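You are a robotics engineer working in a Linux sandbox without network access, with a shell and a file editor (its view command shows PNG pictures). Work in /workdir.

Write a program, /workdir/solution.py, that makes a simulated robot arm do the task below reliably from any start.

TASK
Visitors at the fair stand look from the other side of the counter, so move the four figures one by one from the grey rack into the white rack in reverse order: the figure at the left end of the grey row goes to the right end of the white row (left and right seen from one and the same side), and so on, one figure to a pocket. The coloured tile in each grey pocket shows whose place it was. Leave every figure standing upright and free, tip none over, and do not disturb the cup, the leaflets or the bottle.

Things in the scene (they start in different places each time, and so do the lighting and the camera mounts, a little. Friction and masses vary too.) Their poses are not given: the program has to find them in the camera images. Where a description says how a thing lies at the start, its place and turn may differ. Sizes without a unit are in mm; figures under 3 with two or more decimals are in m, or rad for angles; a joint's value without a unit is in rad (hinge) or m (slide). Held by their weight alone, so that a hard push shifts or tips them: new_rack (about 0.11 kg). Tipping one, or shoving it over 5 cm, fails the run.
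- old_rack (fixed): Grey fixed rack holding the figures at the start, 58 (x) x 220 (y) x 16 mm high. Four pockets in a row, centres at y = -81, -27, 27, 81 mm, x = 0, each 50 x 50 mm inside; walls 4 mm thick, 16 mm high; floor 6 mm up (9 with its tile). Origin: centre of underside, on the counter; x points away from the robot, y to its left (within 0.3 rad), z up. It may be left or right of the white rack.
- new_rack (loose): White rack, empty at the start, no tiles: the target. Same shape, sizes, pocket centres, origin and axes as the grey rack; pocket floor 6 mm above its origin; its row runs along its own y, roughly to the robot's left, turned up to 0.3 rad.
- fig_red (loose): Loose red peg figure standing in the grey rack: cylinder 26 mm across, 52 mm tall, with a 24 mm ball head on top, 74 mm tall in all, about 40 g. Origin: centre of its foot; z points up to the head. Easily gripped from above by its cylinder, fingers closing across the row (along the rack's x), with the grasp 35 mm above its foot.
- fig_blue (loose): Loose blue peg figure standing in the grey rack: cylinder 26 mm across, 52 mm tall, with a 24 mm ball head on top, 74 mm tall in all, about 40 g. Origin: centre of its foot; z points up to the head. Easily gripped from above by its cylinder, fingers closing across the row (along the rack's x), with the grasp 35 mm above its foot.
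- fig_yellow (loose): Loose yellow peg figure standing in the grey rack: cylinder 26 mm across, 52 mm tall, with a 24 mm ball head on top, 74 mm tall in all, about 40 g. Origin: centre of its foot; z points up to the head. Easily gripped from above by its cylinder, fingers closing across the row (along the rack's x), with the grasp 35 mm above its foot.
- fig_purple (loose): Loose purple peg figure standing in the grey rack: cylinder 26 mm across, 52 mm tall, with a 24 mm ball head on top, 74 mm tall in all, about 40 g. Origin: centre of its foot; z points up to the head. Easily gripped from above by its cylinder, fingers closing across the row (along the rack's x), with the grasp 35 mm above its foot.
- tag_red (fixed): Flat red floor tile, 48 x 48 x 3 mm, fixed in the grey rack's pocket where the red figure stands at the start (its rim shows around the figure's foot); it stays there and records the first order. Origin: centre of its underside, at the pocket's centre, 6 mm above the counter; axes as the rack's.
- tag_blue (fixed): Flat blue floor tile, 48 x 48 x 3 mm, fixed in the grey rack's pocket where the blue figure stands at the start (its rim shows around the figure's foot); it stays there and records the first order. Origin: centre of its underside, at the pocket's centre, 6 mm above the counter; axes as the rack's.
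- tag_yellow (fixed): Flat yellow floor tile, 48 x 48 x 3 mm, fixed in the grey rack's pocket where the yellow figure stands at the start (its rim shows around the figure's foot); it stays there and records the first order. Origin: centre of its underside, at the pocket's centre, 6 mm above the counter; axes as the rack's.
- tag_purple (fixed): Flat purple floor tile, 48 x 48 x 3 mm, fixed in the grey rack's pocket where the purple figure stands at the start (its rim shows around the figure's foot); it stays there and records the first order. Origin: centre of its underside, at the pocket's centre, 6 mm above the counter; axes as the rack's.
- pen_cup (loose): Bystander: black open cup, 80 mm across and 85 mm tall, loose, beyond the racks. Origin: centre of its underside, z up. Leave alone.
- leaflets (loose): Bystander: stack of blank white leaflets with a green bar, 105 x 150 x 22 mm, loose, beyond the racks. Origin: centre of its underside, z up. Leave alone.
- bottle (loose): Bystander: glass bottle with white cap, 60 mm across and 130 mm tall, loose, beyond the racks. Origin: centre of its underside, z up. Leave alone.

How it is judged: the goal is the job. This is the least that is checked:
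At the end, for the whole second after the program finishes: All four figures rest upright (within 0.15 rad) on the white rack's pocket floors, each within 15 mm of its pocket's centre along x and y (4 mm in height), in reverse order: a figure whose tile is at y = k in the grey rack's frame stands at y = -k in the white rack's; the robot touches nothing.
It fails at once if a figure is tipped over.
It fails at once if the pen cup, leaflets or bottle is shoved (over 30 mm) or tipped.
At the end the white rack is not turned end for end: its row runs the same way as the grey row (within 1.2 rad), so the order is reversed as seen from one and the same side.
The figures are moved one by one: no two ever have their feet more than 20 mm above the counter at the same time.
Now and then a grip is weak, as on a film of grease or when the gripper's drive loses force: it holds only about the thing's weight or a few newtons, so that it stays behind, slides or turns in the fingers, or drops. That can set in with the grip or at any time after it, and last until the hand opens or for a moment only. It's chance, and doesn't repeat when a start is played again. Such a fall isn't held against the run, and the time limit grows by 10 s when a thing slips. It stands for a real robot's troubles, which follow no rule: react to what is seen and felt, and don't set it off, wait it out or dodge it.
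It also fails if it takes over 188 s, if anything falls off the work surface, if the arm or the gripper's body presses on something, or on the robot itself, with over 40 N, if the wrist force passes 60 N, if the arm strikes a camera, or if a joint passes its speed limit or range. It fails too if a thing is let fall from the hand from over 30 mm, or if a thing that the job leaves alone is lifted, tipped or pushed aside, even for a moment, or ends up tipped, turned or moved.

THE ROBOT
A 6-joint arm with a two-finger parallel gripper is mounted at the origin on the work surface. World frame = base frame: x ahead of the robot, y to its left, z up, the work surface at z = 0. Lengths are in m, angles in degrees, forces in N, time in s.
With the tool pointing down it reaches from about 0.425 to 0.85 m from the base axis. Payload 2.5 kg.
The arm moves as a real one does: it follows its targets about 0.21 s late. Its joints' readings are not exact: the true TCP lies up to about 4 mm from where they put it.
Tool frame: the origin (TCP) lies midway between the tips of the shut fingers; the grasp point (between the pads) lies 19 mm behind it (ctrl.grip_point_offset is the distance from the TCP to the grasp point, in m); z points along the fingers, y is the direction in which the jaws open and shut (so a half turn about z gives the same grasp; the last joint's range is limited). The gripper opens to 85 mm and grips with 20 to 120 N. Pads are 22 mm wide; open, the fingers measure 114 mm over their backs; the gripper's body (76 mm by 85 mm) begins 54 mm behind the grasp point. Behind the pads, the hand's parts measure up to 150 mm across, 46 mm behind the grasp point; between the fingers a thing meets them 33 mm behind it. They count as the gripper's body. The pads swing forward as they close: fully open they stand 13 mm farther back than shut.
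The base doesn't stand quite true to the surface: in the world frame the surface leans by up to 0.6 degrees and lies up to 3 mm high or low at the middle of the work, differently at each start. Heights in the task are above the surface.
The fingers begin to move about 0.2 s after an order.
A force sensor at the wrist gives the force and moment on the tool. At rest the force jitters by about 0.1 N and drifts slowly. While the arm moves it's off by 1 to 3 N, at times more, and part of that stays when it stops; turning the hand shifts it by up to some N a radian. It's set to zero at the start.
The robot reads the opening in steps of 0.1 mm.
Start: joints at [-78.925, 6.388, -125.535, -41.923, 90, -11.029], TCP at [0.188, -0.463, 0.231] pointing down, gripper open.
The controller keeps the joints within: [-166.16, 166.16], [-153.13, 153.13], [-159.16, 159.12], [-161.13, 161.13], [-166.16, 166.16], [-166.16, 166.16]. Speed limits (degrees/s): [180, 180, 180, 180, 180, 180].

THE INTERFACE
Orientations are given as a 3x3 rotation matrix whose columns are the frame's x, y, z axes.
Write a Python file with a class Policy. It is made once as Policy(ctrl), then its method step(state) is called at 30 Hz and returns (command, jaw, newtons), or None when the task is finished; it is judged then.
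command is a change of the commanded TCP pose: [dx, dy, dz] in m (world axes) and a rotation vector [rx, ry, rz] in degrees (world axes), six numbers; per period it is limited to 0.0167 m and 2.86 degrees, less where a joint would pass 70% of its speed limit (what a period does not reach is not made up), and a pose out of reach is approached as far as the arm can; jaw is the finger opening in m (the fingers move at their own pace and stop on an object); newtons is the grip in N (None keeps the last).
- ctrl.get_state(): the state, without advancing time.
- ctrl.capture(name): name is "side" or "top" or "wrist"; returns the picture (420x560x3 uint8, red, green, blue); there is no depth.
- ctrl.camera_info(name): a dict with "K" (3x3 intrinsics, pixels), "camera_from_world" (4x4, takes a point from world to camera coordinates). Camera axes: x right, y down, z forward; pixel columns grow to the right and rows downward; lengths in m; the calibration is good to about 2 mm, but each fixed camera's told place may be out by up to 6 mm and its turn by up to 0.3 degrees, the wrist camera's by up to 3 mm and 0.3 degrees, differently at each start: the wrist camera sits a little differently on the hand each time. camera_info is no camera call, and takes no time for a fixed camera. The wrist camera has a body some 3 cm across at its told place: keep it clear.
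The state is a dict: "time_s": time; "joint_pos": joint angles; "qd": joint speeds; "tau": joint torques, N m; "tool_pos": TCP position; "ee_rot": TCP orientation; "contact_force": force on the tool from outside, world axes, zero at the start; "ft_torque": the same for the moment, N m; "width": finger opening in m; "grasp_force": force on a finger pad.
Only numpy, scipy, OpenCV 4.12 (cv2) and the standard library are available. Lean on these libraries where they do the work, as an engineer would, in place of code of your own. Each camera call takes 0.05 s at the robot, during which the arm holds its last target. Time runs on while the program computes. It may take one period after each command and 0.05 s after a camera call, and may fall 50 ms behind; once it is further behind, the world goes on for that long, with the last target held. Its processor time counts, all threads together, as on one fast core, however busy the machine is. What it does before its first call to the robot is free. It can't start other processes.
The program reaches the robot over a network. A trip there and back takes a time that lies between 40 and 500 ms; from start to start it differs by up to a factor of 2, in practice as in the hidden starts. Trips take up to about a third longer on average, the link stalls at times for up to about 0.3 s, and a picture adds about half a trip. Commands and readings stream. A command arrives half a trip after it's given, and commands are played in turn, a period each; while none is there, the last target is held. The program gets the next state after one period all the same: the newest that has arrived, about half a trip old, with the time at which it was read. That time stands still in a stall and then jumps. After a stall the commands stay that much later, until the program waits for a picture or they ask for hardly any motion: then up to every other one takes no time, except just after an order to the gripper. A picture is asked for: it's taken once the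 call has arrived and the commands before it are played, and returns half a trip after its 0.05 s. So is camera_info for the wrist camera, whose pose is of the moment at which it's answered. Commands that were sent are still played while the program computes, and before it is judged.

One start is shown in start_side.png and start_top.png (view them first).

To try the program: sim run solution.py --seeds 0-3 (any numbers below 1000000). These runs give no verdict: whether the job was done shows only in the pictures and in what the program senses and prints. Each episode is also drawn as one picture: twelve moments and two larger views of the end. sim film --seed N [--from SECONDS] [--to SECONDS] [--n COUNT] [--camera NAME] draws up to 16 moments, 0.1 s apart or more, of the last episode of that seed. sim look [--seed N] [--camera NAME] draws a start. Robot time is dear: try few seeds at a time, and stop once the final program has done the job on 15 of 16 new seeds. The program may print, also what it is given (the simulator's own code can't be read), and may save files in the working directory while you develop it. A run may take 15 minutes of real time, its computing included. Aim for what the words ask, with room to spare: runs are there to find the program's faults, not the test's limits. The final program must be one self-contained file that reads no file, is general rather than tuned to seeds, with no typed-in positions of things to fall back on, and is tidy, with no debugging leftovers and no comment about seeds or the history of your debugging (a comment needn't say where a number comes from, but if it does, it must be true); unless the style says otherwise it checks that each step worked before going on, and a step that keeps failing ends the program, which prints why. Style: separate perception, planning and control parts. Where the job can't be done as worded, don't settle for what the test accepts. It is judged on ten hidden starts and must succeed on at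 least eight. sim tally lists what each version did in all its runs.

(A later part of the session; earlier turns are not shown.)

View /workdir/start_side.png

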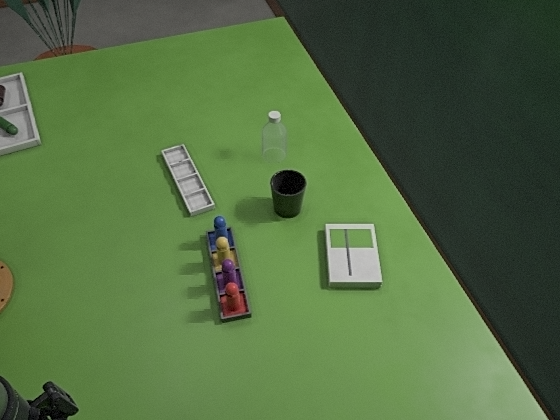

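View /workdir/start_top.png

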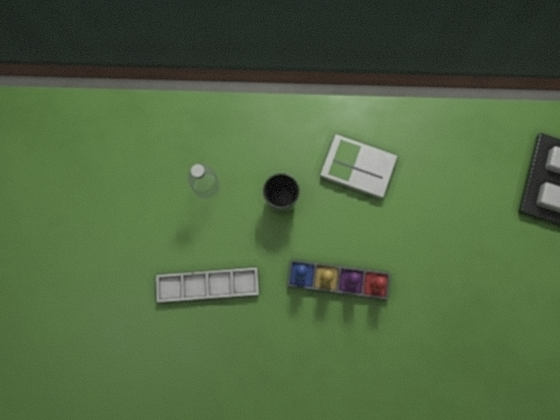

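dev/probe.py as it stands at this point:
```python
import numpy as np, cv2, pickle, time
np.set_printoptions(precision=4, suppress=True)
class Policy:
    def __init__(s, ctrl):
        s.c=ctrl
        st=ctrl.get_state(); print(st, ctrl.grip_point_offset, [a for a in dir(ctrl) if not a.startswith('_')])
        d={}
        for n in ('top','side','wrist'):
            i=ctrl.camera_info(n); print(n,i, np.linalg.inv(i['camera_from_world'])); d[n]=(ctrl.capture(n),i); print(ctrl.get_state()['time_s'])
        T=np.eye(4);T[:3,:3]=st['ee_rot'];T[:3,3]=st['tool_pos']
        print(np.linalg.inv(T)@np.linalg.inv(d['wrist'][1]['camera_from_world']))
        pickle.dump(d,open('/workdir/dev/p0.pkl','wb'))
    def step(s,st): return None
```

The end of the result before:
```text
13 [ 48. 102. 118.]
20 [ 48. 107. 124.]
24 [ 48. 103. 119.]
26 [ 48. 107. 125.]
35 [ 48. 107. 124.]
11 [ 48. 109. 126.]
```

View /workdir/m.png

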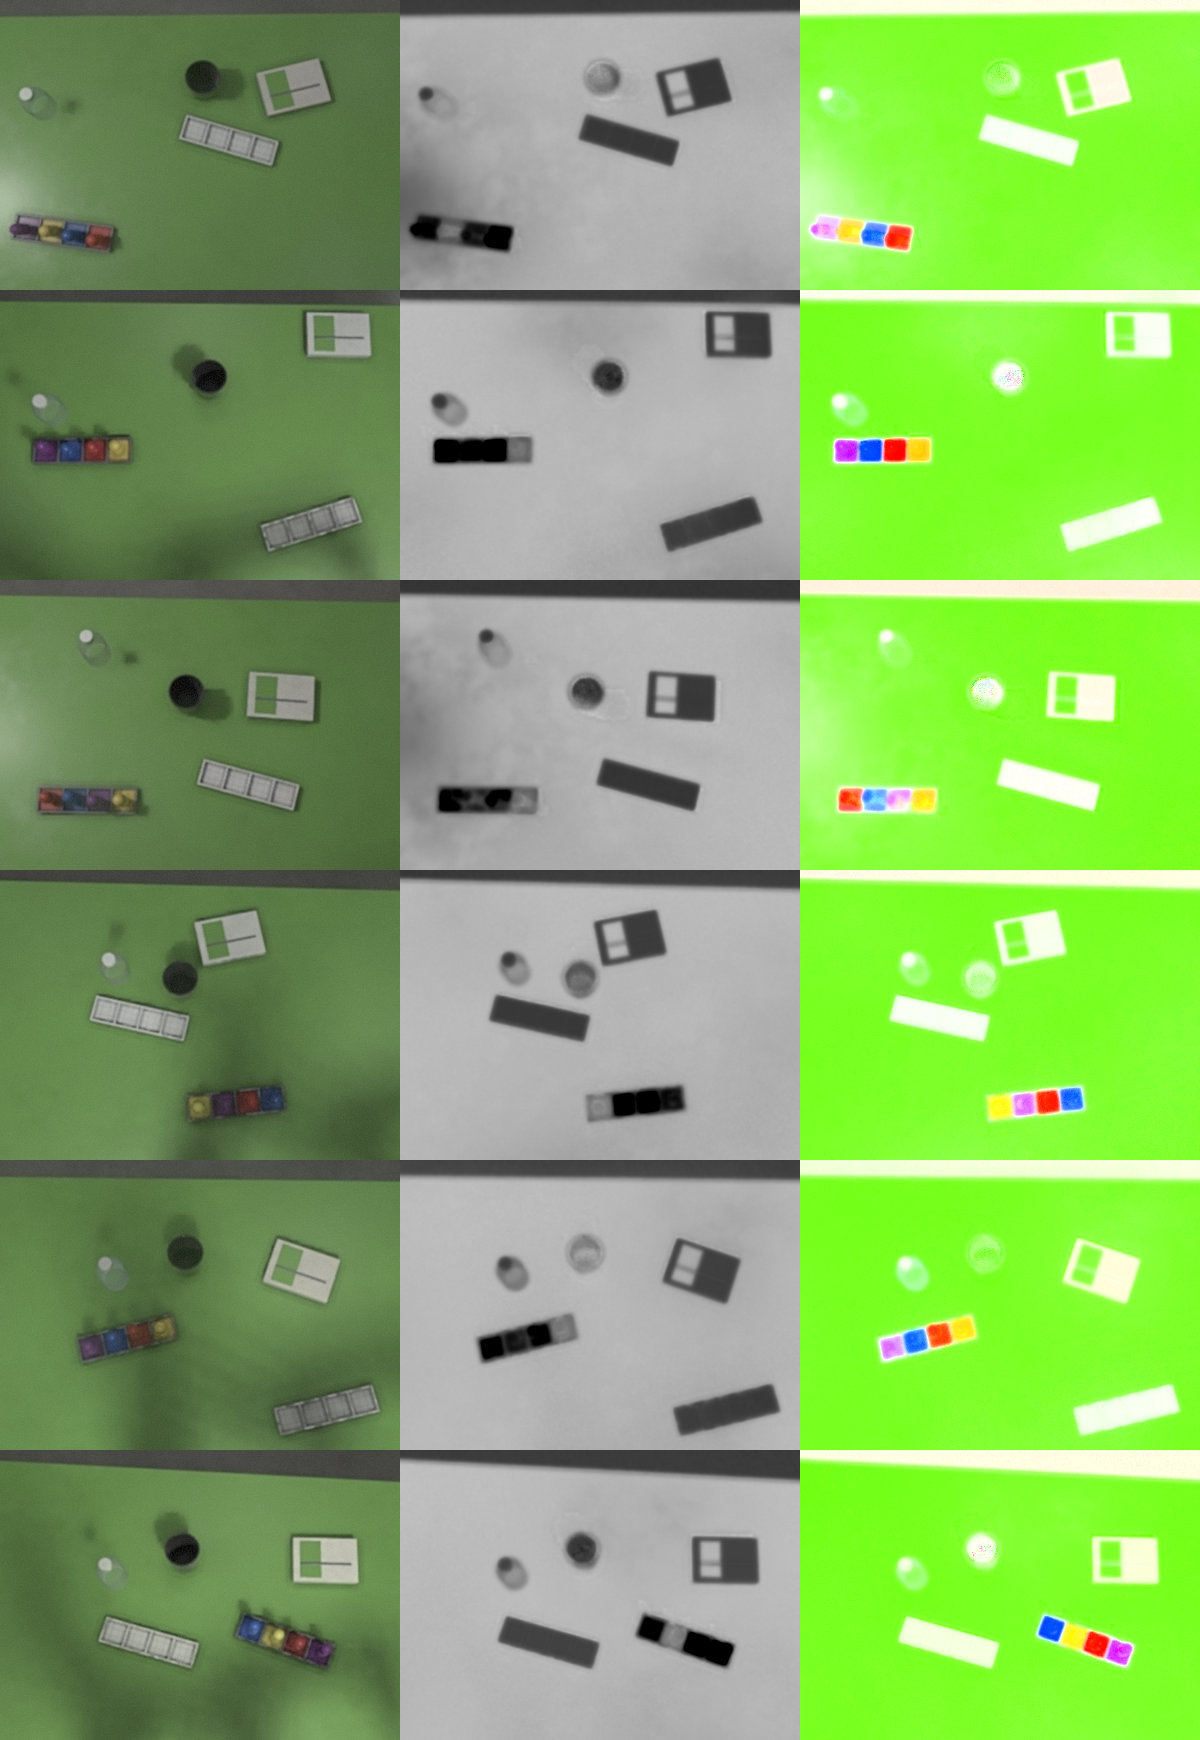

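```bash
cd /workdir; cat > dev/a.py <<'E'
import cv2
import numpy as np
from scipy.spatial.transform import Rotation, Slerp
cv2.setNumThreads(1)
HUES = {"red": 0, "yellow": 24, "blue": 110, "purple": 142}
class View:
    def __init__(self, image, info):
        self.image = image
        self.K = np.array(info["K"]); self.T = np.array(info["camera_from_world"])
        self.P = self.K @ self.T[:3]
        rgb = cv2.GaussianBlur(image.astype(np.float32), (0, 0), 0.8) + 4
        r, g, b = cv2.split(rgb)
        self.green = np.clip((g - np.maximum(r, b)) / g, 0, 0.3)
        self.light = np.log(rgb.mean(axis=2))
        self.hsv = cv2.cvtColor(cv2.GaussianBlur(image,(0,0),0.8), cv2.COLOR_RGB2HSV)
    def plan(self, layer, z):
        A = np.array([[0, 0.002, 0.3], [0.002, 0, -0.5], [0, 0, z], [0, 0, 1]])
        return cv2.warpPerspective(layer, self.P @ A, (500, 370), flags=cv2.INTER_LINEAR | cv2.WARP_INVERSE_MAP, borderMode=cv2.BORDER_REPLICATE)
def box_t(sx, sy, yaw, n):
    x, y = (np.mgrid[-n[0]:n[0] + 1, -n[1]:n[1] + 1] * 0.002)
    u = x * np.cos(yaw) + y * np.sin(yaw); v = -x * np.sin(yaw) + y * np.cos(yaw)
    d = np.maximum(abs(u) - sx / 2, abs(v) - sy / 2)
    t = (d < 0) / (d < 0).sum() - ((d > 0) & (d < 0.012)) / ((d > 0) & (d < 0.012)).sum()
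    return t.astype(np.float32)
def racks(v):
    m = v.plan(1 - np.clip(v.green / 0.15, 0, 1), 0.012)
    yaws = np.linspace(-0.4, 0.4, 17)
    sc = np.array([cv2.filter2D(m, -1, box_t(0.058, 0.22, a, (45, 66))) for a in yaws])
    out = []
    for _ in range(3):
        k, i, j = np.unravel_index(sc.argmax(), sc.shape)
        out.append((0.3 + i * .002, -0.5 + j * .002, yaws[k], sc[k, i, j]))
        sc[:, max(i - 25,0):i + 25, max(j - 80,0):j + 80] = 0
    return out
E
cat > dev/t1.py <<'E'
exec(open('dev/a.py').read())
import pickle,time
d=pickle.load(open('dev/p0.pkl','rb'))
for s in range(10,46):
    t=time.process_time()
    v=View(cv2.imread(f'dev/looks/top_{s}.png')[...,::-1].copy(),d['top'][1])
    print(s,np.round(racks(v),2).tolist(),round(time.process_time()-t,2))
E
python3 dev/t1.py
cat > dev/p2_tail.py <<'E'
import pickle
np.set_printoptions(precision=4, suppress=True, linewidth=160)
def down(yaw):
    c,s=np.cos(yaw),np.sin(yaw); return np.array([[c,s,0],[s,-c,0],[0,0,-1.]])
class Policy:
    def __init__(s, ctrl):
        s.c=ctrl; s.st=ctrl.get_state(); s.p=np.array(s.st['tool_pos']); s.R=np.array(s.st['ee_rot']); s.jaw=0.085; s.N=40; s.log=[]; s.pics=[]; s.g=s.run()
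    def step(s,st):
        s.st=st; s.log.append((dict(st),s.p.copy(),s.jaw))
        c=next(s.g,None)
        if c is None:
            pickle.dump((s.log,s.pics),open('/workdir/dev/p2.pkl','wb')); return None
        return c,s.jaw,s.N
    def hold(s,t):
        for _ in range(int(t*30)): yield np.zeros(6)
    def move(s,p,R,v=0.25):
        p0,R0=s.p.copy(),s.R.copy(); rv=Rotation.from_matrix(R@R0.T).as_rotvec(degrees=True)
        T=max(np.linalg.norm(p-p0)/v*1.57,np.linalg.norm(rv)/60*1.57,0.4); n=int(T*30)+1
        u=np.diff((1-np.cos(np.linspace(0,np.pi,n+1)))/2)
        for du in u:
            s.p=s.p+du*(p-p0); yield np.r_[du*(p-p0),du*rv]
        s.R=R
    def go(s,p,R,v=0.25):
        p=np.array(p); yield from s.move(p,R,v); yield from s.hold(1.0)
        e=p-s.st['tool_pos']; r=Rotation.from_matrix(R@s.st['ee_rot'].T).as_rotvec(degrees=True)
        print(s.st['time_s'],p,'err',e*1000,r,s.st['contact_force'],s.st['joint_pos'])
        for _ in range(5): yield np.r_[e,r]/5
        yield from s.hold(0.6)
    def pic(s,tag,n='wrist'):
        im=s.c.capture(n); i=s.c.camera_info(n); s.pics.append((tag,im,i,s.c.get_state())); return View(im,i)
    def run(s):
        v=s.pic('top','top'); rr=racks(v)[:2]; print(rr)
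        sat=v.plan(v.hsv[...,1],0.012)
        rr.sort(key=lambda r:-sat[int((r[0]-.3)/.002)-5:int((r[0]-.3)/.002)+5,int((r[1]+.5)/.002)-20:int((r[1]+.5)/.002)+20].mean())
        s.pic('side','side')
        for r in rr[::-1]:
            R=down(r[2]-np.pi/2)
            yield from s.go([r[0],r[1],0.23],R); s.pic('survey')
            yield from s.go([r[0],r[1],0.15],R); s.pic('survey')
        s.jaw=0.048
        c,n=np.cos(r[2]),np.sin(r[2]); p=np.array([r[0]-n*0.027,r[1]+c*0.027])
        yield from s.go([*p,0.11],R); s.pic('hover')
        s.jaw=0.07
        yield from s.go([*p,0.033],R,0.1); s.pic('open'); s.pic('side','side')
        s.jaw=0; yield from s.hold(1.5); s.pic('closed')
        yield from s.go([*p,0.06],R,0.1); s.pic('lift')
        yield from s.go([*p,0.13],R,0.1); s.pic('lift')
        r=rr[1];R=down(r[2]-np.pi/2);c,n=np.cos(r[2]),np.sin(r[2]); p=np.array([r[0]+n*0.027,r[1]-c*0.027])
        yield from s.go([*p,0.13],R); s.pic('over')
        yield from s.go([*p,0.045],R,0.1); s.pic('over'); f0=s.st['contact_force'][2]
        for k in range(120):
            if s.st['contact_force'][2]-f0>3: break
            s.p[2]-=0.0002; yield np.array([0,0,-0.0002,0,0,0])
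        yield from s.hold(1); print(s.p,s.st)
        s.jaw=0.048; yield from s.hold(1); s.pic('released')
        yield from s.go([*p,0.12],R,0.1); s.pic('after'); s.pic('side','side'); s.pic('top','top')
E
cat dev/a.py dev/p2_tail.py > dev/p2.py
```

```text
10 [[0.55, -0.18, -0.35, 0.89], [0.55, 0.18, 0.05, 0.76], [1.03, 0.09, -0.15, 0.49]] 0.13
11 [[0.52, -0.19, -0.4, 0.85], [0.55, 0.12, -0.4, 0.76], [1.03, 0.26, -0.15, 0.5]] 0.13
12 [[0.48, 0.22, -0.2, 0.88], [0.46, -0.2, -0.25, 0.77], [0.98, -0.5, 0.0, 0.3]] 0.12
13 [[0.65, -0.07, -0.4, 0.78], [0.48, 0.32, -0.25, 0.77], [1.04, 0.37, 0.0, 0.56]] 0.13
14 [[0.62, -0.26, 0.0, 0.84], [0.7, 0.28, 0.1, 0.83], [1.04, 0.13, -0.1, 0.52]] 0.14
15 [[0.49, -0.24, -0.4, 0.88], [0.51, 0.06, -0.25, 0.85], [1.03, 0.18, -0.15, 0.45]] 0.13
16 [[0.55, 0.23, -0.3, 0.9], [0.35, -0.23, 0.0, 0.81], [1.03, 0.22, -0.2, 0.48]] 0.13
17 [[0.49, -0.17, -0.2, 0.89], [0.48, 0.2, -0.05, 0.7], [1.04, 0.21, -0.1, 0.5]] 0.12
18 [[0.59, 0.27, -0.4, 0.89], [0.42, -0.27, -0.1, 0.79], [1.04, 0.13, -0.1, 0.52]] 0.12
19 [[0.49, 0.21, -0.35, 0.9], [0.48, -0.14, -0.05, 0.81], [0.95, -0.45, -0.05, 0.36]] 0.11
20 [[0.64, 0.27, -0.1, 0.89], [0.42, -0.23, 0.2, 0.77], [1.04, 0.23, -0.1, 0.52]] 0.11
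21 [[0.58, -0.28, -0.15, 0.87], [0.45, 0.23, -0.15, 0.66], [1.01, -0.41, 0.05, 0.33]] 0.12
22 [[0.45, 0.17, -0.05, 0.86], [0.51, -0.12, 0.05, 0.81], [0.93, -0.43, -0.15, 0.36]] 0.13
23 [[0.54, -0.16, -0.35, 0.9], [0.55, 0.1, -0.3, 0.86], [1.04, 0.16, -0.1, 0.51]] 0.12
24 [[0.5, 0.26, -0.1, 0.85], [0.49, -0.1, -0.35, 0.84], [1.04, 0.35, -0.1, 0.53]] 0.12
25 [[0.42, -0.29, -0.15, 0.88], [0.42, 0.22, 0.1, 0.66], [0.92, -0.5, 0.0, 0.33]] 0.13
26 [[0.44, -0.07, 0.0, 0.89], [0.65, 0.13, -0.35, 0.77], [1.04, 0.24, -0.1, 0.52]] 0.12
27 [[0.57, 0.23, -0.25, 0.89], [0.5, -0.3, -0.3, 0.86], [1.04, 0.14, -0.1, 0.46]] 0.12
28 [[0.5, -0.15, -0.4, 0.8], [0.48, 0.18, 0.1, 0.77], [1.03, 0.23, -0.2, 0.48]] 0.12
29 [[0.44, -0.19, -0.2, 0.88], [0.48, 0.15, -0.15, 0.76], [1.04, 0.48, -0.1, 0.35]] 0.14
30 [[0.41, -0.09, -0.05, 0.9], [0.66, 0.18, -0.35, 0.73], [1.04, 0.48, -0.1, 0.44]] 0.12
31 [[0.59, 0.16, 0.0, 0.92], [0.58, -0.15, -0.2, 0.82], [0.97, -0.34, 0.0, 0.37]] 0.12
32 [[0.62, 0.12, -0.2, 0.89], [0.54, -0.29, 0.0, 0.85], [1.04, 0.2, 0.0, 0.58]] 0.12
33 [[0.56, 0.17, -0.3, 0.87], [0.5, -0.18, -0.1, 0.82], [1.04, 0.05, -0.1, 0.46]] 0.12
34 [[0.46, -0.21, 0.0, 0.88], [0.45, 0.2, 0.15, 0.75], [1.01, 0.37, -0.05, 0.28]] 0.12
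35 [[0.58, 0.17, 0.15, 0.89], [0.38, -0.26, 0.15, 0.74], [1.04, 0.38, 0.05, 0.44]] 0.13
36 [[0.52, -0.22, -0.2, 0.88], [0.51, 0.25, 0.1, 0.78], [1.04, 0.23, -0.1, 0.5]] 0.13
37 [[0.52, 0.16, 0.05, 0.89], [0.6, -0.17, -0.35, 0.77], [0.97, -0.17, -0.1, 0.47]] 0.12
38 [[0.61, -0.25, -0.05, 0.88], [0.54, 0.21, -0.15, 0.71], [1.04, 0.14, -0.1, 0.5]] 0.13
39 [[0.56, 0.16, -0.15, 0.91], [0.57, -0.14, -0.2, 0.85], [1.0, 0.38, -0.05, 0.35]] 0.13
40 [[0.56, 0.22, -0.4, 0.88], [0.56, -0.09, -0.2, 0.76], [1.04, 0.5, 0.0, 0.59]] 0.11
41 [[0.48, -0.21, 0.1, 0.89], [0.51, 0.15, -0.05, 0.79], [1.04, 0.26, 0.0, 0.51]] 0.12
42 [[0.55, -0.18, 0.15, 0.88], [0.47, 0.21, 0.2, 0.77], [1.0, 0.48, 0.0, 0.3]] 0.11
43 [[0.45, -0.26, 0.1, 0.86], [0.52, 0.21, -0.25, 0.81], [1.04, 0.23, -0.1, 0.54]] 0.12
44 [[0.45, -0.19, 0.25, 0.9], [0.47, 0.19, -0.15, 0.84], [0.96, -0.5, 0.0, 0.4]] 0.13
45 [[0.49, -0.18, 0.05, 0.88], [0.54, 0.19, -0.1, 0.8], [1.03, 0.16, -0.15, 0.47]] 0.12
```

```bash
cd /workdir; sim run dev/p2.py --seeds 12; python3 -c "
import pickle,cv2,numpy as np
l,p=pickle.load(open('dev/p2.pkl','rb'))
im=[cv2.putText(x[1][...,::-1].copy(),x[0],(5,20),0,.7,(255,255,255),2) for x in p[2:]]
while len(im)%4: im.append(im[0]*0)
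cv2.imwrite('m.png',np.vstack([np.hstack(im[i:i+4]) for i in range(0,len(im),4)]))"
```

View /workdir/m.png

```text
seed 12: ran (50.57 s, 0.12 s of it while the program computed)
  peaks (forces smoothed over 0.04 s; joint_speed as a share of its limit): {'wrist_N': 17.01, 'joint_speed': 0.3}
  printed:
    [(np.float64(0.472), np.float64(0.21399999999999997), np.float64(-0.2), np.float32(0.90367764)), (np.float64(0.45799999999999996), np.float64(-0.202), np.float64(-0.25), np.float32(0.7820617))]
    4.0333 [ 0.458 -0.202  0.23 ] err [-0.7227  4.1276 -4.2019] [ 0.5996 -0.2818  0.0081] [-0.6726  0.1713 -0.1171] [ -34.8543    6.5146 -124.7667  -41.3926   89.3469   69.4771]
    6.8583 [ 0.458 -0.202  0.15 ] err [-0.1736 -0.0435 -0.1927] [ 0.0129  0.0162 -0.0123] [-0.1239 -0.0281  0.3111] [ -34.8006   19.6575 -131.5342  -61.2124   89.9986   69.5111]
    11.8333 [0.472 0.214 0.23 ] err [0.1113 0.0463 0.2226] [-0.007  -0.0207  0.0104] [-0.5181 -0.0656  0.3618] [  13.7448    9.2727 -122.4027  -41.657    90.0117  115.2143]
    14.625 [0.472 0.214 0.15 ] err [-0.1363 -0.1292 -0.2729] [-0.0181  0.0244 -0.0017] [-0.609   0.1832 -0.0335] [  13.7573   21.5209 -128.0937  -59.6426   90.0117  115.2147]
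    17.3333 [0.4774 0.2405 0.11  ] err [0.082  0.0861 0.1167] [ 0.0077 -0.0108 -0.001 ] [-0.576   0.0015 -0.0964] [  16.4215   30.322  -126.2104  -66.5198   89.9957  117.8796]
    20.8417 [0.4774 0.2405 0.033 ] err [-0.0031 -0.0278  0.0529] [ 0.005  -0.0022 -0.0025] [-0.163   0.5644  0.298 ] [  16.4307   45.1383 -125.7067  -80.8415   89.9958  117.8873]
    25.9417 [0.4774 0.2405 0.06  ] err [0.1321 0.0084 0.2024] [ 0.01   -0.0202 -0.0025] [-0.7014  0.4608 -0.4687] [  16.4309   39.8543 -126.3363  -76.1683   89.9961  117.8876]
    29.0833 [0.4774 0.2405 0.13  ] err [ 0.1277 -0.0612  0.201 ] [-0.0047 -0.0225 -0.0032] [-0.3242  0.5278 -0.3059] [  16.4315   26.7272 -125.6865  -62.3934   90.0109  117.8875]
    34.6083 [ 0.4513 -0.2282  0.13  ] err [-0.218  -0.0463 -0.3202] [-0.0044  0.0323 -0.0038] [-0.5533 -0.0415 -0.2955] [ -37.7134   24.0025 -131.3739  -65.3993   90.0233   66.6067]
    38.2667 [ 0.4513 -0.2282  0.045 ] err [-0.0357  0.1795 -0.1655] [0.0186 0.0091 0.0087] [-0.4241  0.1559 -0.3756] [ -37.7317   41.8221 -131.7868  -83.6275   89.9908   66.6009]
    [ 0.4513 -0.2282  0.0296] {'time_s': 43.2167, 'joint_pos': array([ -37.7115,   45.0232, -131.2268,  -86.7309,   90.0014,   66.6037]), 'qd': array([ 0.0477, -0.0483, -0.0169,  0.1052,  0.1079,  0.1307]), 'tau': array([  2.5322, -25.8127,   7.0796,  -4.4178,  -0.0853,  -0.2612]), 'tool_pos': array([ 0.4534, -0.2296,  0.0322]), 'ee_rot': array([[-0.2473, -0.9689,  0.0067],
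           [-0.9689,  0.2472, -0.0051],
           [ 0.0033, -0.0077, -1.    ]]), 'contact_force': array([-3.6646,  2.369 , 16.2602]), 'ft_torque': array([ 0.4376,  0.72  , -0.0298]), 'grasp_force': 41.616936922073364, 'width': 0.024708}
    47.0917 [ 0.4513 -0.2282  0.12  ] err [ 0.1006 -0.1595  0.2877] [-0.0239 -0.0224 -0.0057] [-0.5193  0.3524  0.2339] [ -37.7171   26.0552 -131.7221  -67.745    90.0052   66.6012]
seed 12 drawn, picture: /workdir/pics/film_2_12.png
1 run
```

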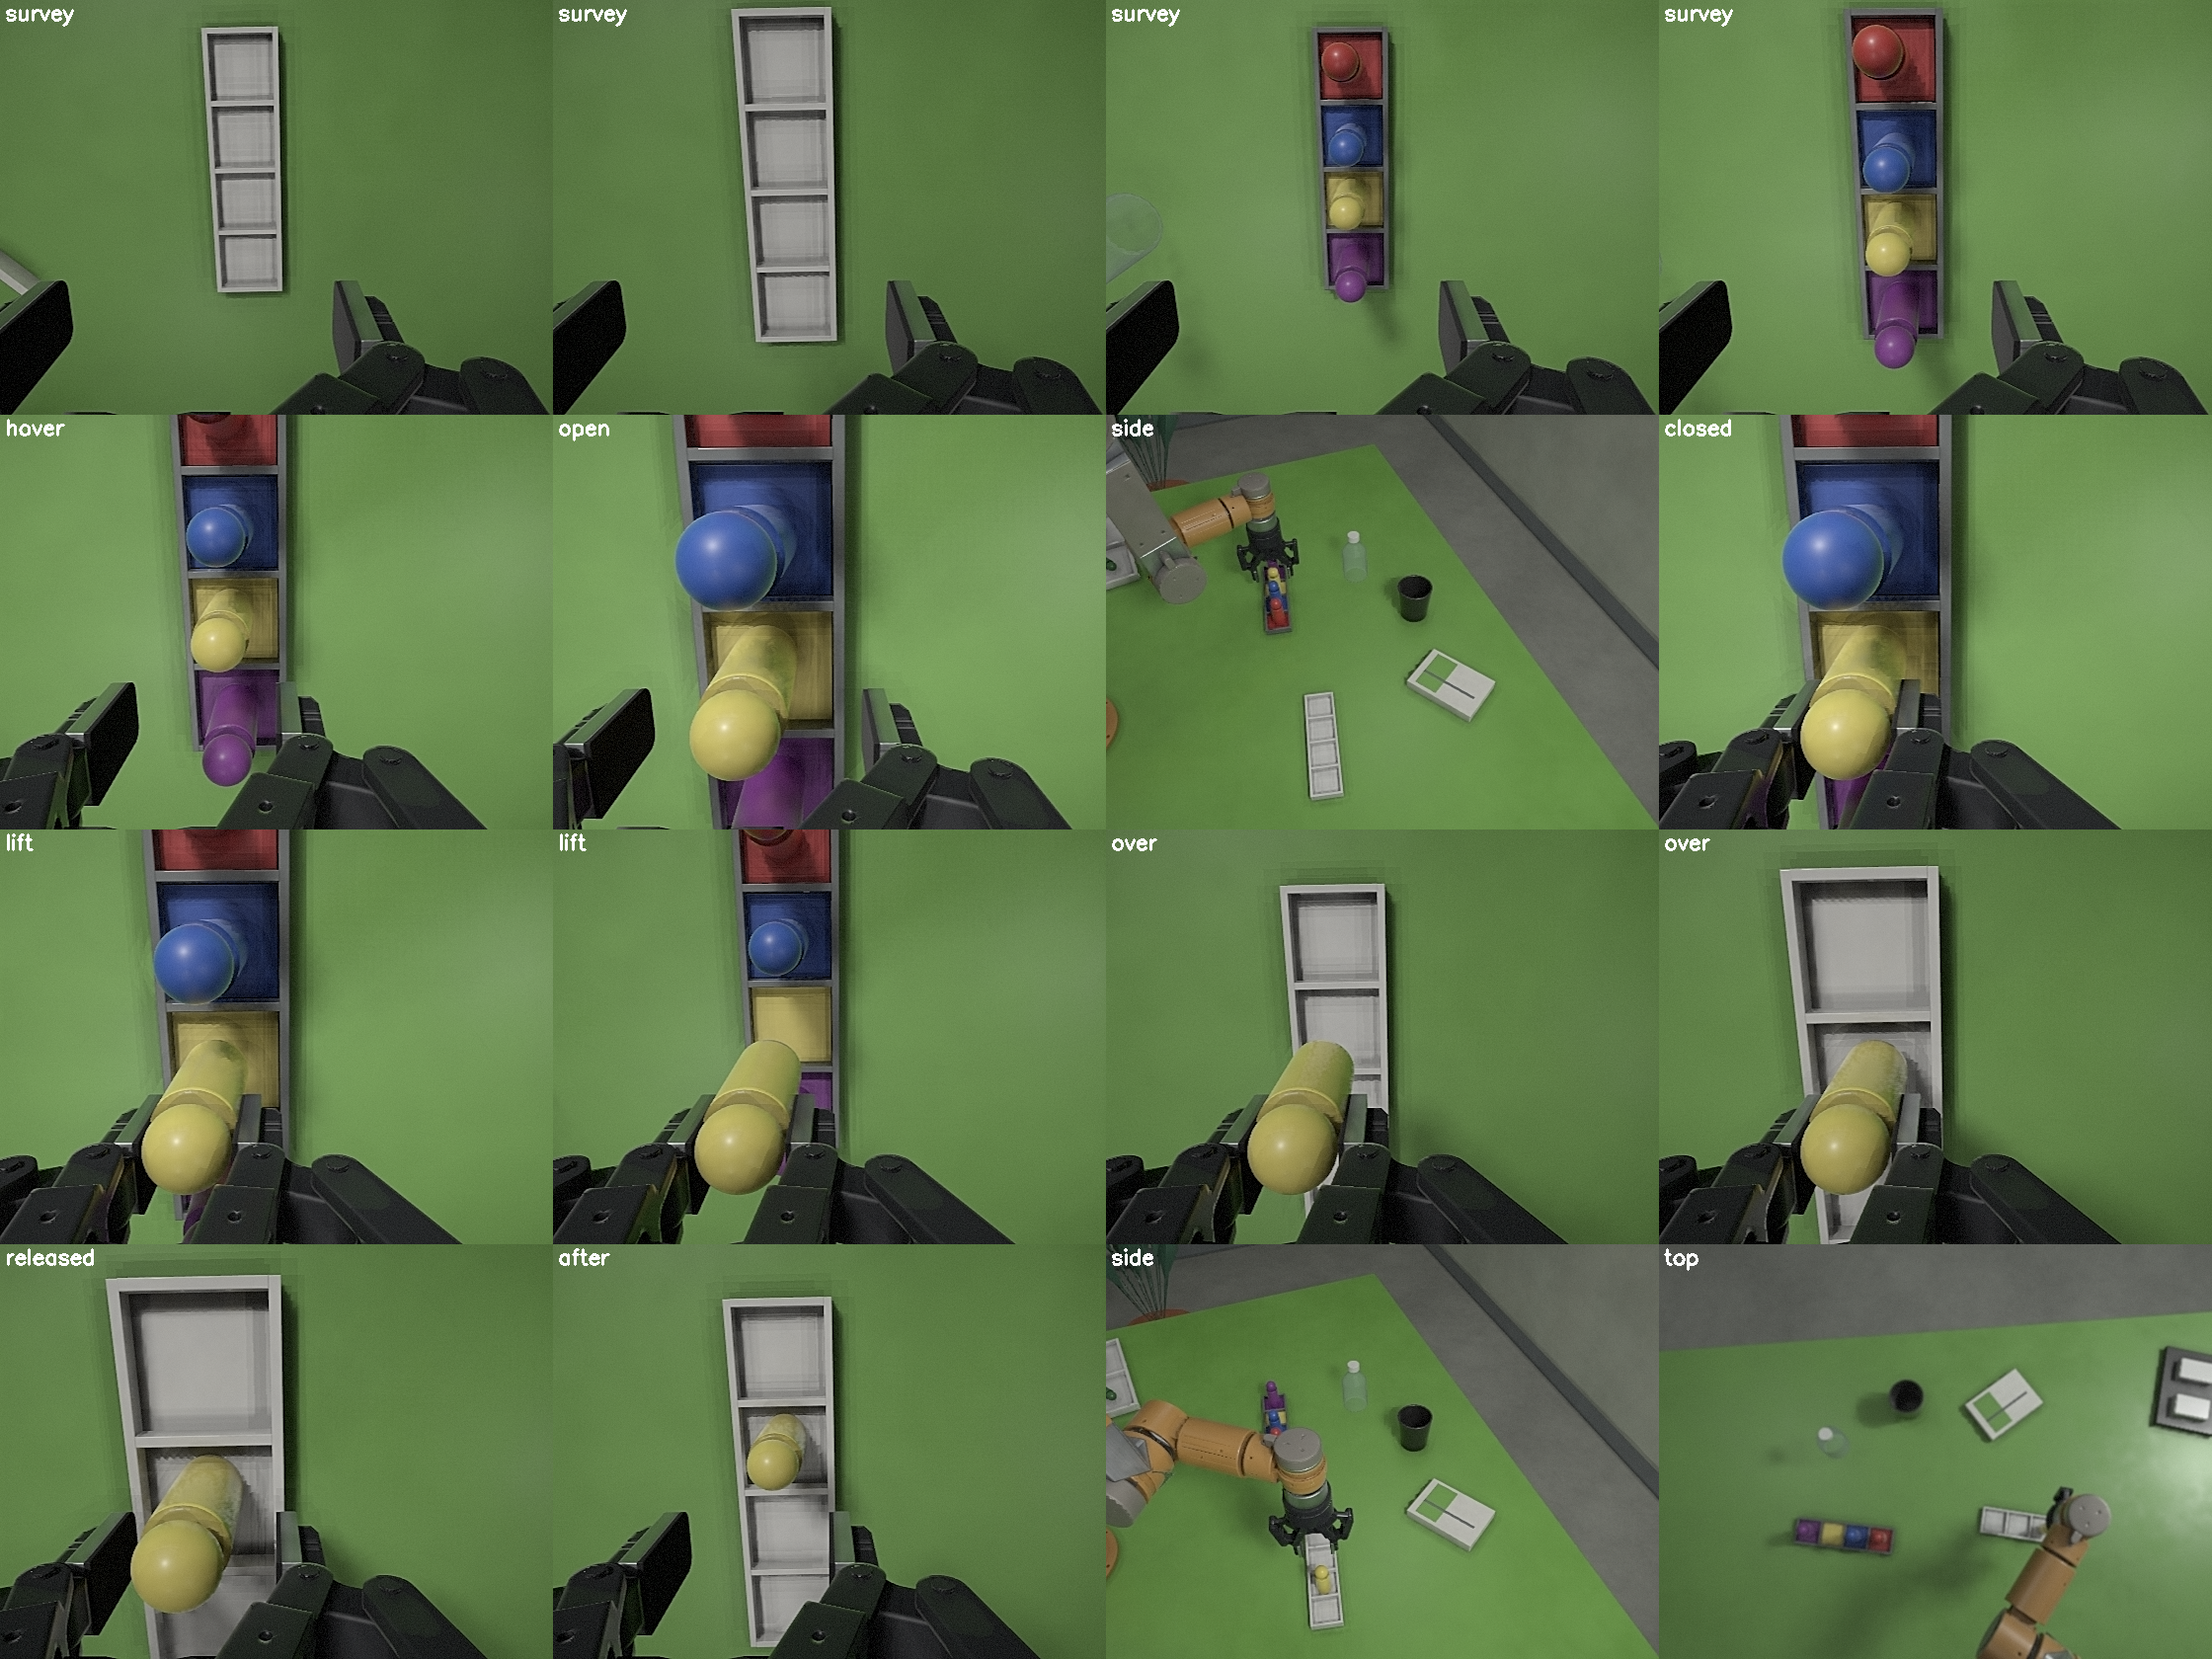

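```bash
cd /workdir; cat > dev/t2.py <<'E'
import pickle,numpy as np
np.set_printoptions(precision=4,suppress=True,linewidth=170)
l,p=pickle.load(open('dev/p2.pkl','rb'))
for tag,im,i,st in p:
    if tag in('top','side'):continue
    T=np.eye(4);T[:3,:3]=st['ee_rot'];T[:3,3]=st['tool_pos']
    X=np.linalg.inv(T)@np.linalg.inv(i['camera_from_world']);print(tag,st['time_s'],X[:3,3]*1000,X[:3,2],st['width'],st['grasp_force'])
for k,(st,c,j) in enumerate(l):
    t=st['time_s']
    if (22<t<26 or 37<t<45.5) and k%3==0: print(round(t,2),round(c[2]*1000,1),round(st['tool_pos'][2]*1000,1),st['contact_force'].round(1),j,st['width'],round(st['grasp_force'],1))
from scipy.optimize import least_squares
from scipy.spatial.transform import Rotation as Ro
Q=np.radians([s['joint_pos'] for s,_,_ in l[::10]]);P=np.array([s['tool_pos'] for s,_,_ in l[::10]]);Rm=np.array([s['ee_rot'] for s,_,_ in l[::10]])
def fk(q,a,s):
    R=np.eye(3);p=np.array([0,0,a[0]])
    R=Ro.from_rotvec([0,0,q[0]]).as_matrix()
    R=R@Ro.from_rotvec([0,q[1],0]).as_matrix();p=p+R@[0,0,a[1]]
    R=R@Ro.from_rotvec([0,-q[2],0]).as_matrix();p=p+R@[0,a[3],a[2]]
    R=R@Ro.from_rotvec([0,q[3],0]).as_matrix();p=p+R@[0,0,a[4]]
    R=R@Ro.from_rotvec([0,0,s*q[4]]).as_matrix();p=p+R@[0,a[5],0]
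    R=R@Ro.from_rotvec([0,q[5],0]).as_matrix()
    return p,R
for s in(1,-1):
    r=least_squares(lambda a:np.ravel([fk(q,a,s)[0]-p for q,p in zip(Q,P)]),[.12,.4,.37,.1,.1,.3]);print(s,r.x,abs(r.fun).max())
    for k in(0,50,100):print(fk(Q[k],r.x,s)[1].T@Rm[k])
E
python3 dev/t2.py
```

View /workdir/pics/film_2_12.png

```text
survey 5.325 [  68.2049   23.3656 -143.4228] [-0.2708  0.0002  0.9626] 0.08505800000000001 0.0
survey 8.1667 [  68.2049   23.3665 -143.4227] [-0.2708  0.0002  0.9626] 0.08505800000000001 0.0
survey 13.125 [  68.2046   23.3651 -143.4222] [-0.2708  0.0002  0.9626] 0.08505800000000001 0.0
survey 15.9 [  68.204    23.3643 -143.4236] [-0.2708  0.0002  0.9626] 0.08505800000000001 0.0
hover 18.6167 [  68.2031   23.3648 -143.4237] [-0.2708  0.0002  0.9626] 0.047996000000000004 0.0
open 22.125 [  68.2044   23.3658 -143.4234] [-0.2708  0.0002  0.9626] 0.070006 0.0
closed 24.5167 [  68.2055   23.3652 -143.423 ] [-0.2708  0.0002  0.9626] 0.024708 40.08097529411316
lift 27.2083 [  68.2039   23.3655 -143.4248] [-0.2708  0.0002  0.9626] 0.024708 39.98266875743866
lift 30.65 [  68.2049   23.3662 -143.419 ] [-0.2708  0.0002  0.9626] 0.024708 39.983367919921875
over 35.9167 [  68.205    23.3647 -143.4251] [-0.2708  0.0002  0.9626] 0.024708 39.98773992061615
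over 39.6167 [  68.2036   23.3643 -143.4236] [-0.2708  0.0002  0.9626] 0.024708 39.98787760734558
released 44.7333 [  68.2039   23.3647 -143.4227] [-0.2708  0.0002  0.9626] 0.047996000000000004 0.0
after 48.5167 [  68.2034   23.3646 -143.4252] [-0.2708  0.0002  0.9626] 0.047996000000000004 0.0
22.49 33.0 32.9 [-0.2  0.7  0.1] 0 0.070006 0.0
22.61 33.0 32.9 [-0.4  0.3  0.4] 0 0.070006 0.0
22.72 33.0 32.9 [-0.2  0.4  0.3] 0 0.070006 0.0
22.81 33.0 32.9 [-0.3  0.4  0.2] 0 0.070006 0.0
22.92 33.0 32.9 [-0.2  0.4  0.2] 0 0.064184 0.0
23.01 33.0 32.9 [-0.4  0.4  0.3] 0 0.050836000000000006 0.0
23.07 33.0 32.9 [-0.2  0.5  0.1] 0 0.040612 0.0
23.2 33.0 33.3 [-0.1  0.4  0.1] 0 0.024708 39.8
23.28 33.0 33.1 [-0.2  0.4  0.2] 0 0.024708 40.0
23.4 33.0 33.1 [-0.5  0.3  1. ] 0 0.024708 40.1
23.52 33.0 33.1 [-0.4  0.2  1.2] 0 0.024708 40.1
23.62 33.0 33.1 [-0.2  0.3  1.2] 0 0.024708 40.1
23.71 33.0 33.1 [-0.1  0.3  1.1] 0 0.024708 40.1
23.82 33.0 33.1 [-0.4  0.3  1.2] 0 0.024708 40.1
23.9 33.0 33.1 [-0.2  0.3  1.3] 0 0.024708 40.1
24.55 33.4 33.1 [-0.4  0.4  1.1] 0 0.024708 40.1
24.64 38.8 33.1 [-0.2  0.4  1.3] 0 0.024708 40.1
24.75 48.1 33.1 [-0.3  0.3  1.2] 0 0.024708 40.1
24.84 56.6 33.1 [-0.2  0.2  1.2] 0 0.024708 40.1
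24.95 60.0 34.1 [-0.2  0.7 -1.3] 0 0.024708 40.0
25.04 60.0 38.7 [-0.4 -0.  -1.2] 0 0.024708 40.0
25.11 60.0 44.1 [-0.8  0.  -0.4] 0 0.024708 40.0
25.25 60.0 54.9 [-0.7  0.5 -0. ] 0 0.024708 40.0
25.34 60.0 58.1 [-0.3 -0.1 -0.4] 0 0.024708 40.0
25.45 60.0 59.0 [-0.6 -0.  -0.4] 0 0.024708 40.0
25.54 60.0 59.3 [-0.9  0.2 -0.3] 0 0.024708 40.0
25.65 60.0 59.5 [-0.5  0.3 -0.3] 0 0.024708 40.0
25.71 60.0 59.6 [-0.6  0.4 -0.4] 0 0.024708 40.0
25.85 60.0 59.7 [-0.7  0.4 -0.3] 0 0.024708 40.0
25.94 60.0 59.8 [-0.7  0.5 -0.5] 0 0.024708 40.0
37.04 51.0 97.6 [-0.7  1.   0.7] 0 0.024708 40.0
37.13 47.0 89.2 [0.2 1.4 0.1] 0 0.024708 40.0
37.25 45.1 78.2 [-0.2  0.1  0.4] 0 0.024708 40.0
37.33 45.0 70.5 [ 0.5 -0.3 -0.2] 0 0.024708 40.0
37.41 45.0 64.0 [-0.4  0.1  0. ] 0 0.024708 40.0
37.52 45.0 55.7 [-0.3  0.7 -0.5] 0 0.024708 40.0
37.64 45.0 50.1 [-0.6  0.5 -0.4] 0 0.024708 40.0
37.75 45.0 47.1 [-0.6  0.1  0.1] 0 0.024708 40.0
37.84 45.0 46.1 [-0.5 -0.  -0.1] 0 0.024708 40.0
37.94 45.0 45.7 [-0.5  0.1 -0.3] 0 0.024708 40.0
38.05 45.0 45.4 [-0.4  0.1 -0.4] 0 0.024708 40.0
38.13 45.0 45.3 [-0.4  0.3 -0.3] 0 0.024708 40.0
38.23 45.0 45.2 [-0.5  0.1 -0.3] 0 0.024708 40.0
38.34 45.0 45.1 [-0.3  0.1 -0.2] 0 0.024708 40.0
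38.45 45.0 45.1 [-0.5  0.3 -0.3] 0 0.024708 40.0
38.52 45.0 45.0 [-0.3 -0.  -0.1] 0 0.024708 40.0
38.65 45.0 45.0 [-0.5  0.3 -0.1] 0 0.024708 40.0
38.74 45.0 45.0 [-0.3  0.2 -0.1] 0 0.024708 40.0
38.84 45.0 44.9 [-0.6  0.1 -0.2] 0 0.024708 40.0
38.94 45.0 44.9 [-0.5 -0.1 -0.3] 0 0.024708 40.0
39.05 45.0 44.9 [-0.7  0.2 -0.3] 0 0.024708 40.0
39.76 44.4 44.9 [-0.6  0.1 -0.3] 0 0.024708 40.0
39.86 43.8 44.9 [-0.5  0.4 -0.2] 0 0.024708 40.0
39.93 43.2 44.9 [-0.7  0.2 -0.1] 0 0.024708 40.0
40.06 42.6 44.7 [-0.5  0.1 -0.2] 0 0.024708 40.0
40.15 42.0 44.2 [-0.6  0.2 -0.1] 0 0.024708 40.0
40.26 41.4 43.5 [-0.8  0.1 -0.2] 0 0.024708 40.0
40.36 40.8 42.9 [-0.7 -0.  -0.3] 0 0.024708 40.0
40.45 40.2 42.4 [-0.5 -0.2 -0.5] 0 0.024708 40.0
40.55 39.6 41.9 [-0.7  0.  -0.4] 0 0.024708 40.0
40.65 39.0 41.3 [-0.7 -0.   0.1] 0 0.024708 40.0
40.75 38.4 40.7 [-0.7  0.4 -0.4] 0 0.024708 40.0
40.85 37.8 40.2 [-0.7  0.4 -0.1] 0 0.024708 40.0
40.94 37.2 39.6 [-0.6  0.6 -0.1] 0 0.024708 40.0
41.02 36.6 39.2 [-0.6  0.5 -0.3] 0 0.024708 40.0
41.15 36.0 38.4 [-0.8  0.6 -0.2] 0 0.024708 40.0
41.24 35.4 37.8 [-0.7  0.2 -0.2] 0 0.024708 40.0
41.34 34.8 37.2 [-0.3  0.7  0.2] 0 0.024708 40.0
41.44 34.2 36.6 [-0.5  0.5  0. ] 0 0.024708 40.0
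41.56 33.6 35.9 [-0.6  0.3 -0.4] 0 0.024708 40.0
41.66 33.0 35.3 [-0.8  0.2 -0.3] 0 0.024708 40.0
41.76 32.4 34.7 [-0.3  0.3  0.1] 0 0.024708 40.0
41.86 31.8 34.1 [-0.6  0.3 -0.1] 0 0.024708 40.0
41.95 31.2 33.6 [-0.3  0.4  0.1] 0 0.024708 40.0
42.02 30.6 33.1 [-0.7  0.1 -0.2] 0 0.024708 40.0
42.16 30.0 32.3 [-0.9  0.7  0.2] 0 0.024708 40.0
42.26 29.6 32.3 [-1.9  1.   3.7] 0 0.024708 40.4
42.36 29.6 32.2 [-2.5  1.6  9.1] 0 0.024708 40.8
42.43 29.6 32.2 [-3.   2.1 11.2] 0 0.024708 41.0
42.54 29.6 32.2 [-3.9  2.5 14.4] 0 0.024708 41.4
42.65 29.6 32.2 [-3.9  2.5 16. ] 0 0.024708 41.5
42.76 29.6 32.2 [-4.2  2.4 16.3] 0 0.024708 41.6
42.86 29.6 32.2 [-4.4  3.  16.9] 0 0.024708 41.6
42.96 29.6 32.2 [-3.5  2.5 15.9] 0 0.024708 41.6
43.05 29.6 32.2 [-3.4  2.4 16.3] 0 0.024708 41.6
43.14 29.6 32.2 [-3.6  2.6 16.2] 0 0.024708 41.6
43.26 29.6 32.2 [-3.6  2.4 16.4] 0.048 0.024708 41.6
43.32 29.6 32.2 [-3.6  2.3 16.1] 0.048 0.024708 41.6
43.42 29.6 32.2 [-3.6  2.5 16.3] 0.048 0.024708 41.6
43.53 29.6 32.2 [-3.6  2.3 16.3] 0.048 0.024708 41.6
43.63 29.6 32.1 [-1.4  0.8 11.3] 0.048 0.025276000000000003 21.7
43.76 29.6 30.3 [0.4 0.4 1.1] 0.048 0.042884000000000005 0.0
43.86 29.6 29.7 [-0.4  0.2  0.1] 0.048 0.047996000000000004 0.0
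43.94 29.6 29.8 [-0.3 -0.   0.2] 0.048 0.047996000000000004 0.0
44.06 29.6 29.7 [-0.5  0.1  0.4] 0.048 0.047996000000000004 0.0
44.16 29.6 29.6 [-0.2  0.2  0.1] 0.048 0.047996000000000004 0.0
44.76 29.7 29.5 [-0.5  0.   0.1] 0.048 0.047996000000000004 0.0
44.87 31.5 29.5 [-0.2 -0.1  0. ] 0.048 0.047996000000000004 0.0
44.97 35.4 29.5 [-0.2  0.4 -0.1] 0.048 0.047996000000000004 0.0
45.05 41.1 29.4 [-0.2  0.2 -0. ] 0.048 0.047996000000000004 0.0
45.15 48.5 29.1 [-0.5  0.1 -0.2] 0.048 0.047996000000000004 0.0
45.27 57.1 32.2 [-0.7  0.5  0.4] 0.048 0.047996000000000004 0.0
45.38 66.6 36.7 [-0.7  0.   0.2] 0.048 0.047996000000000004 0.0
45.45 76.5 40.8 [-0.3  0.2  0.3] 0.048 0.047996000000000004 0.0
1 [ 0.3138  0.354   0.3016  0.0957  0.227  -0.2328] 2.0569668190972834e-10
[[ 0.3756 -0.9268 -0.    ]
 [-0.      0.     -1.    ]
 [ 0.9268  0.3756  0.    ]]
[[ 0.8268  0.5624  0.    ]
 [ 0.      0.     -1.    ]
 [-0.5624  0.8268  0.    ]]
[[-0.7289  0.6846  0.    ]
 [ 0.      0.     -1.    ]
 [-0.6846 -0.7289 -0.    ]]
-1 [0.1163 0.354  0.3014 0.0955 0.2272 0.0355] 0.002612374834220915
[[ 0.  1. -0.]
 [-0.  0.  1.]
 [ 1.  0.  0.]]
[[ 0.      1.     -0.0001]
 [-0.0001  0.0001  1.    ]
 [ 1.      0.      0.0001]]
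[[-0.      1.     -0.0001]
 [ 0.0002  0.0001  1.    ]
 [ 1.     -0.     -0.0002]]
```

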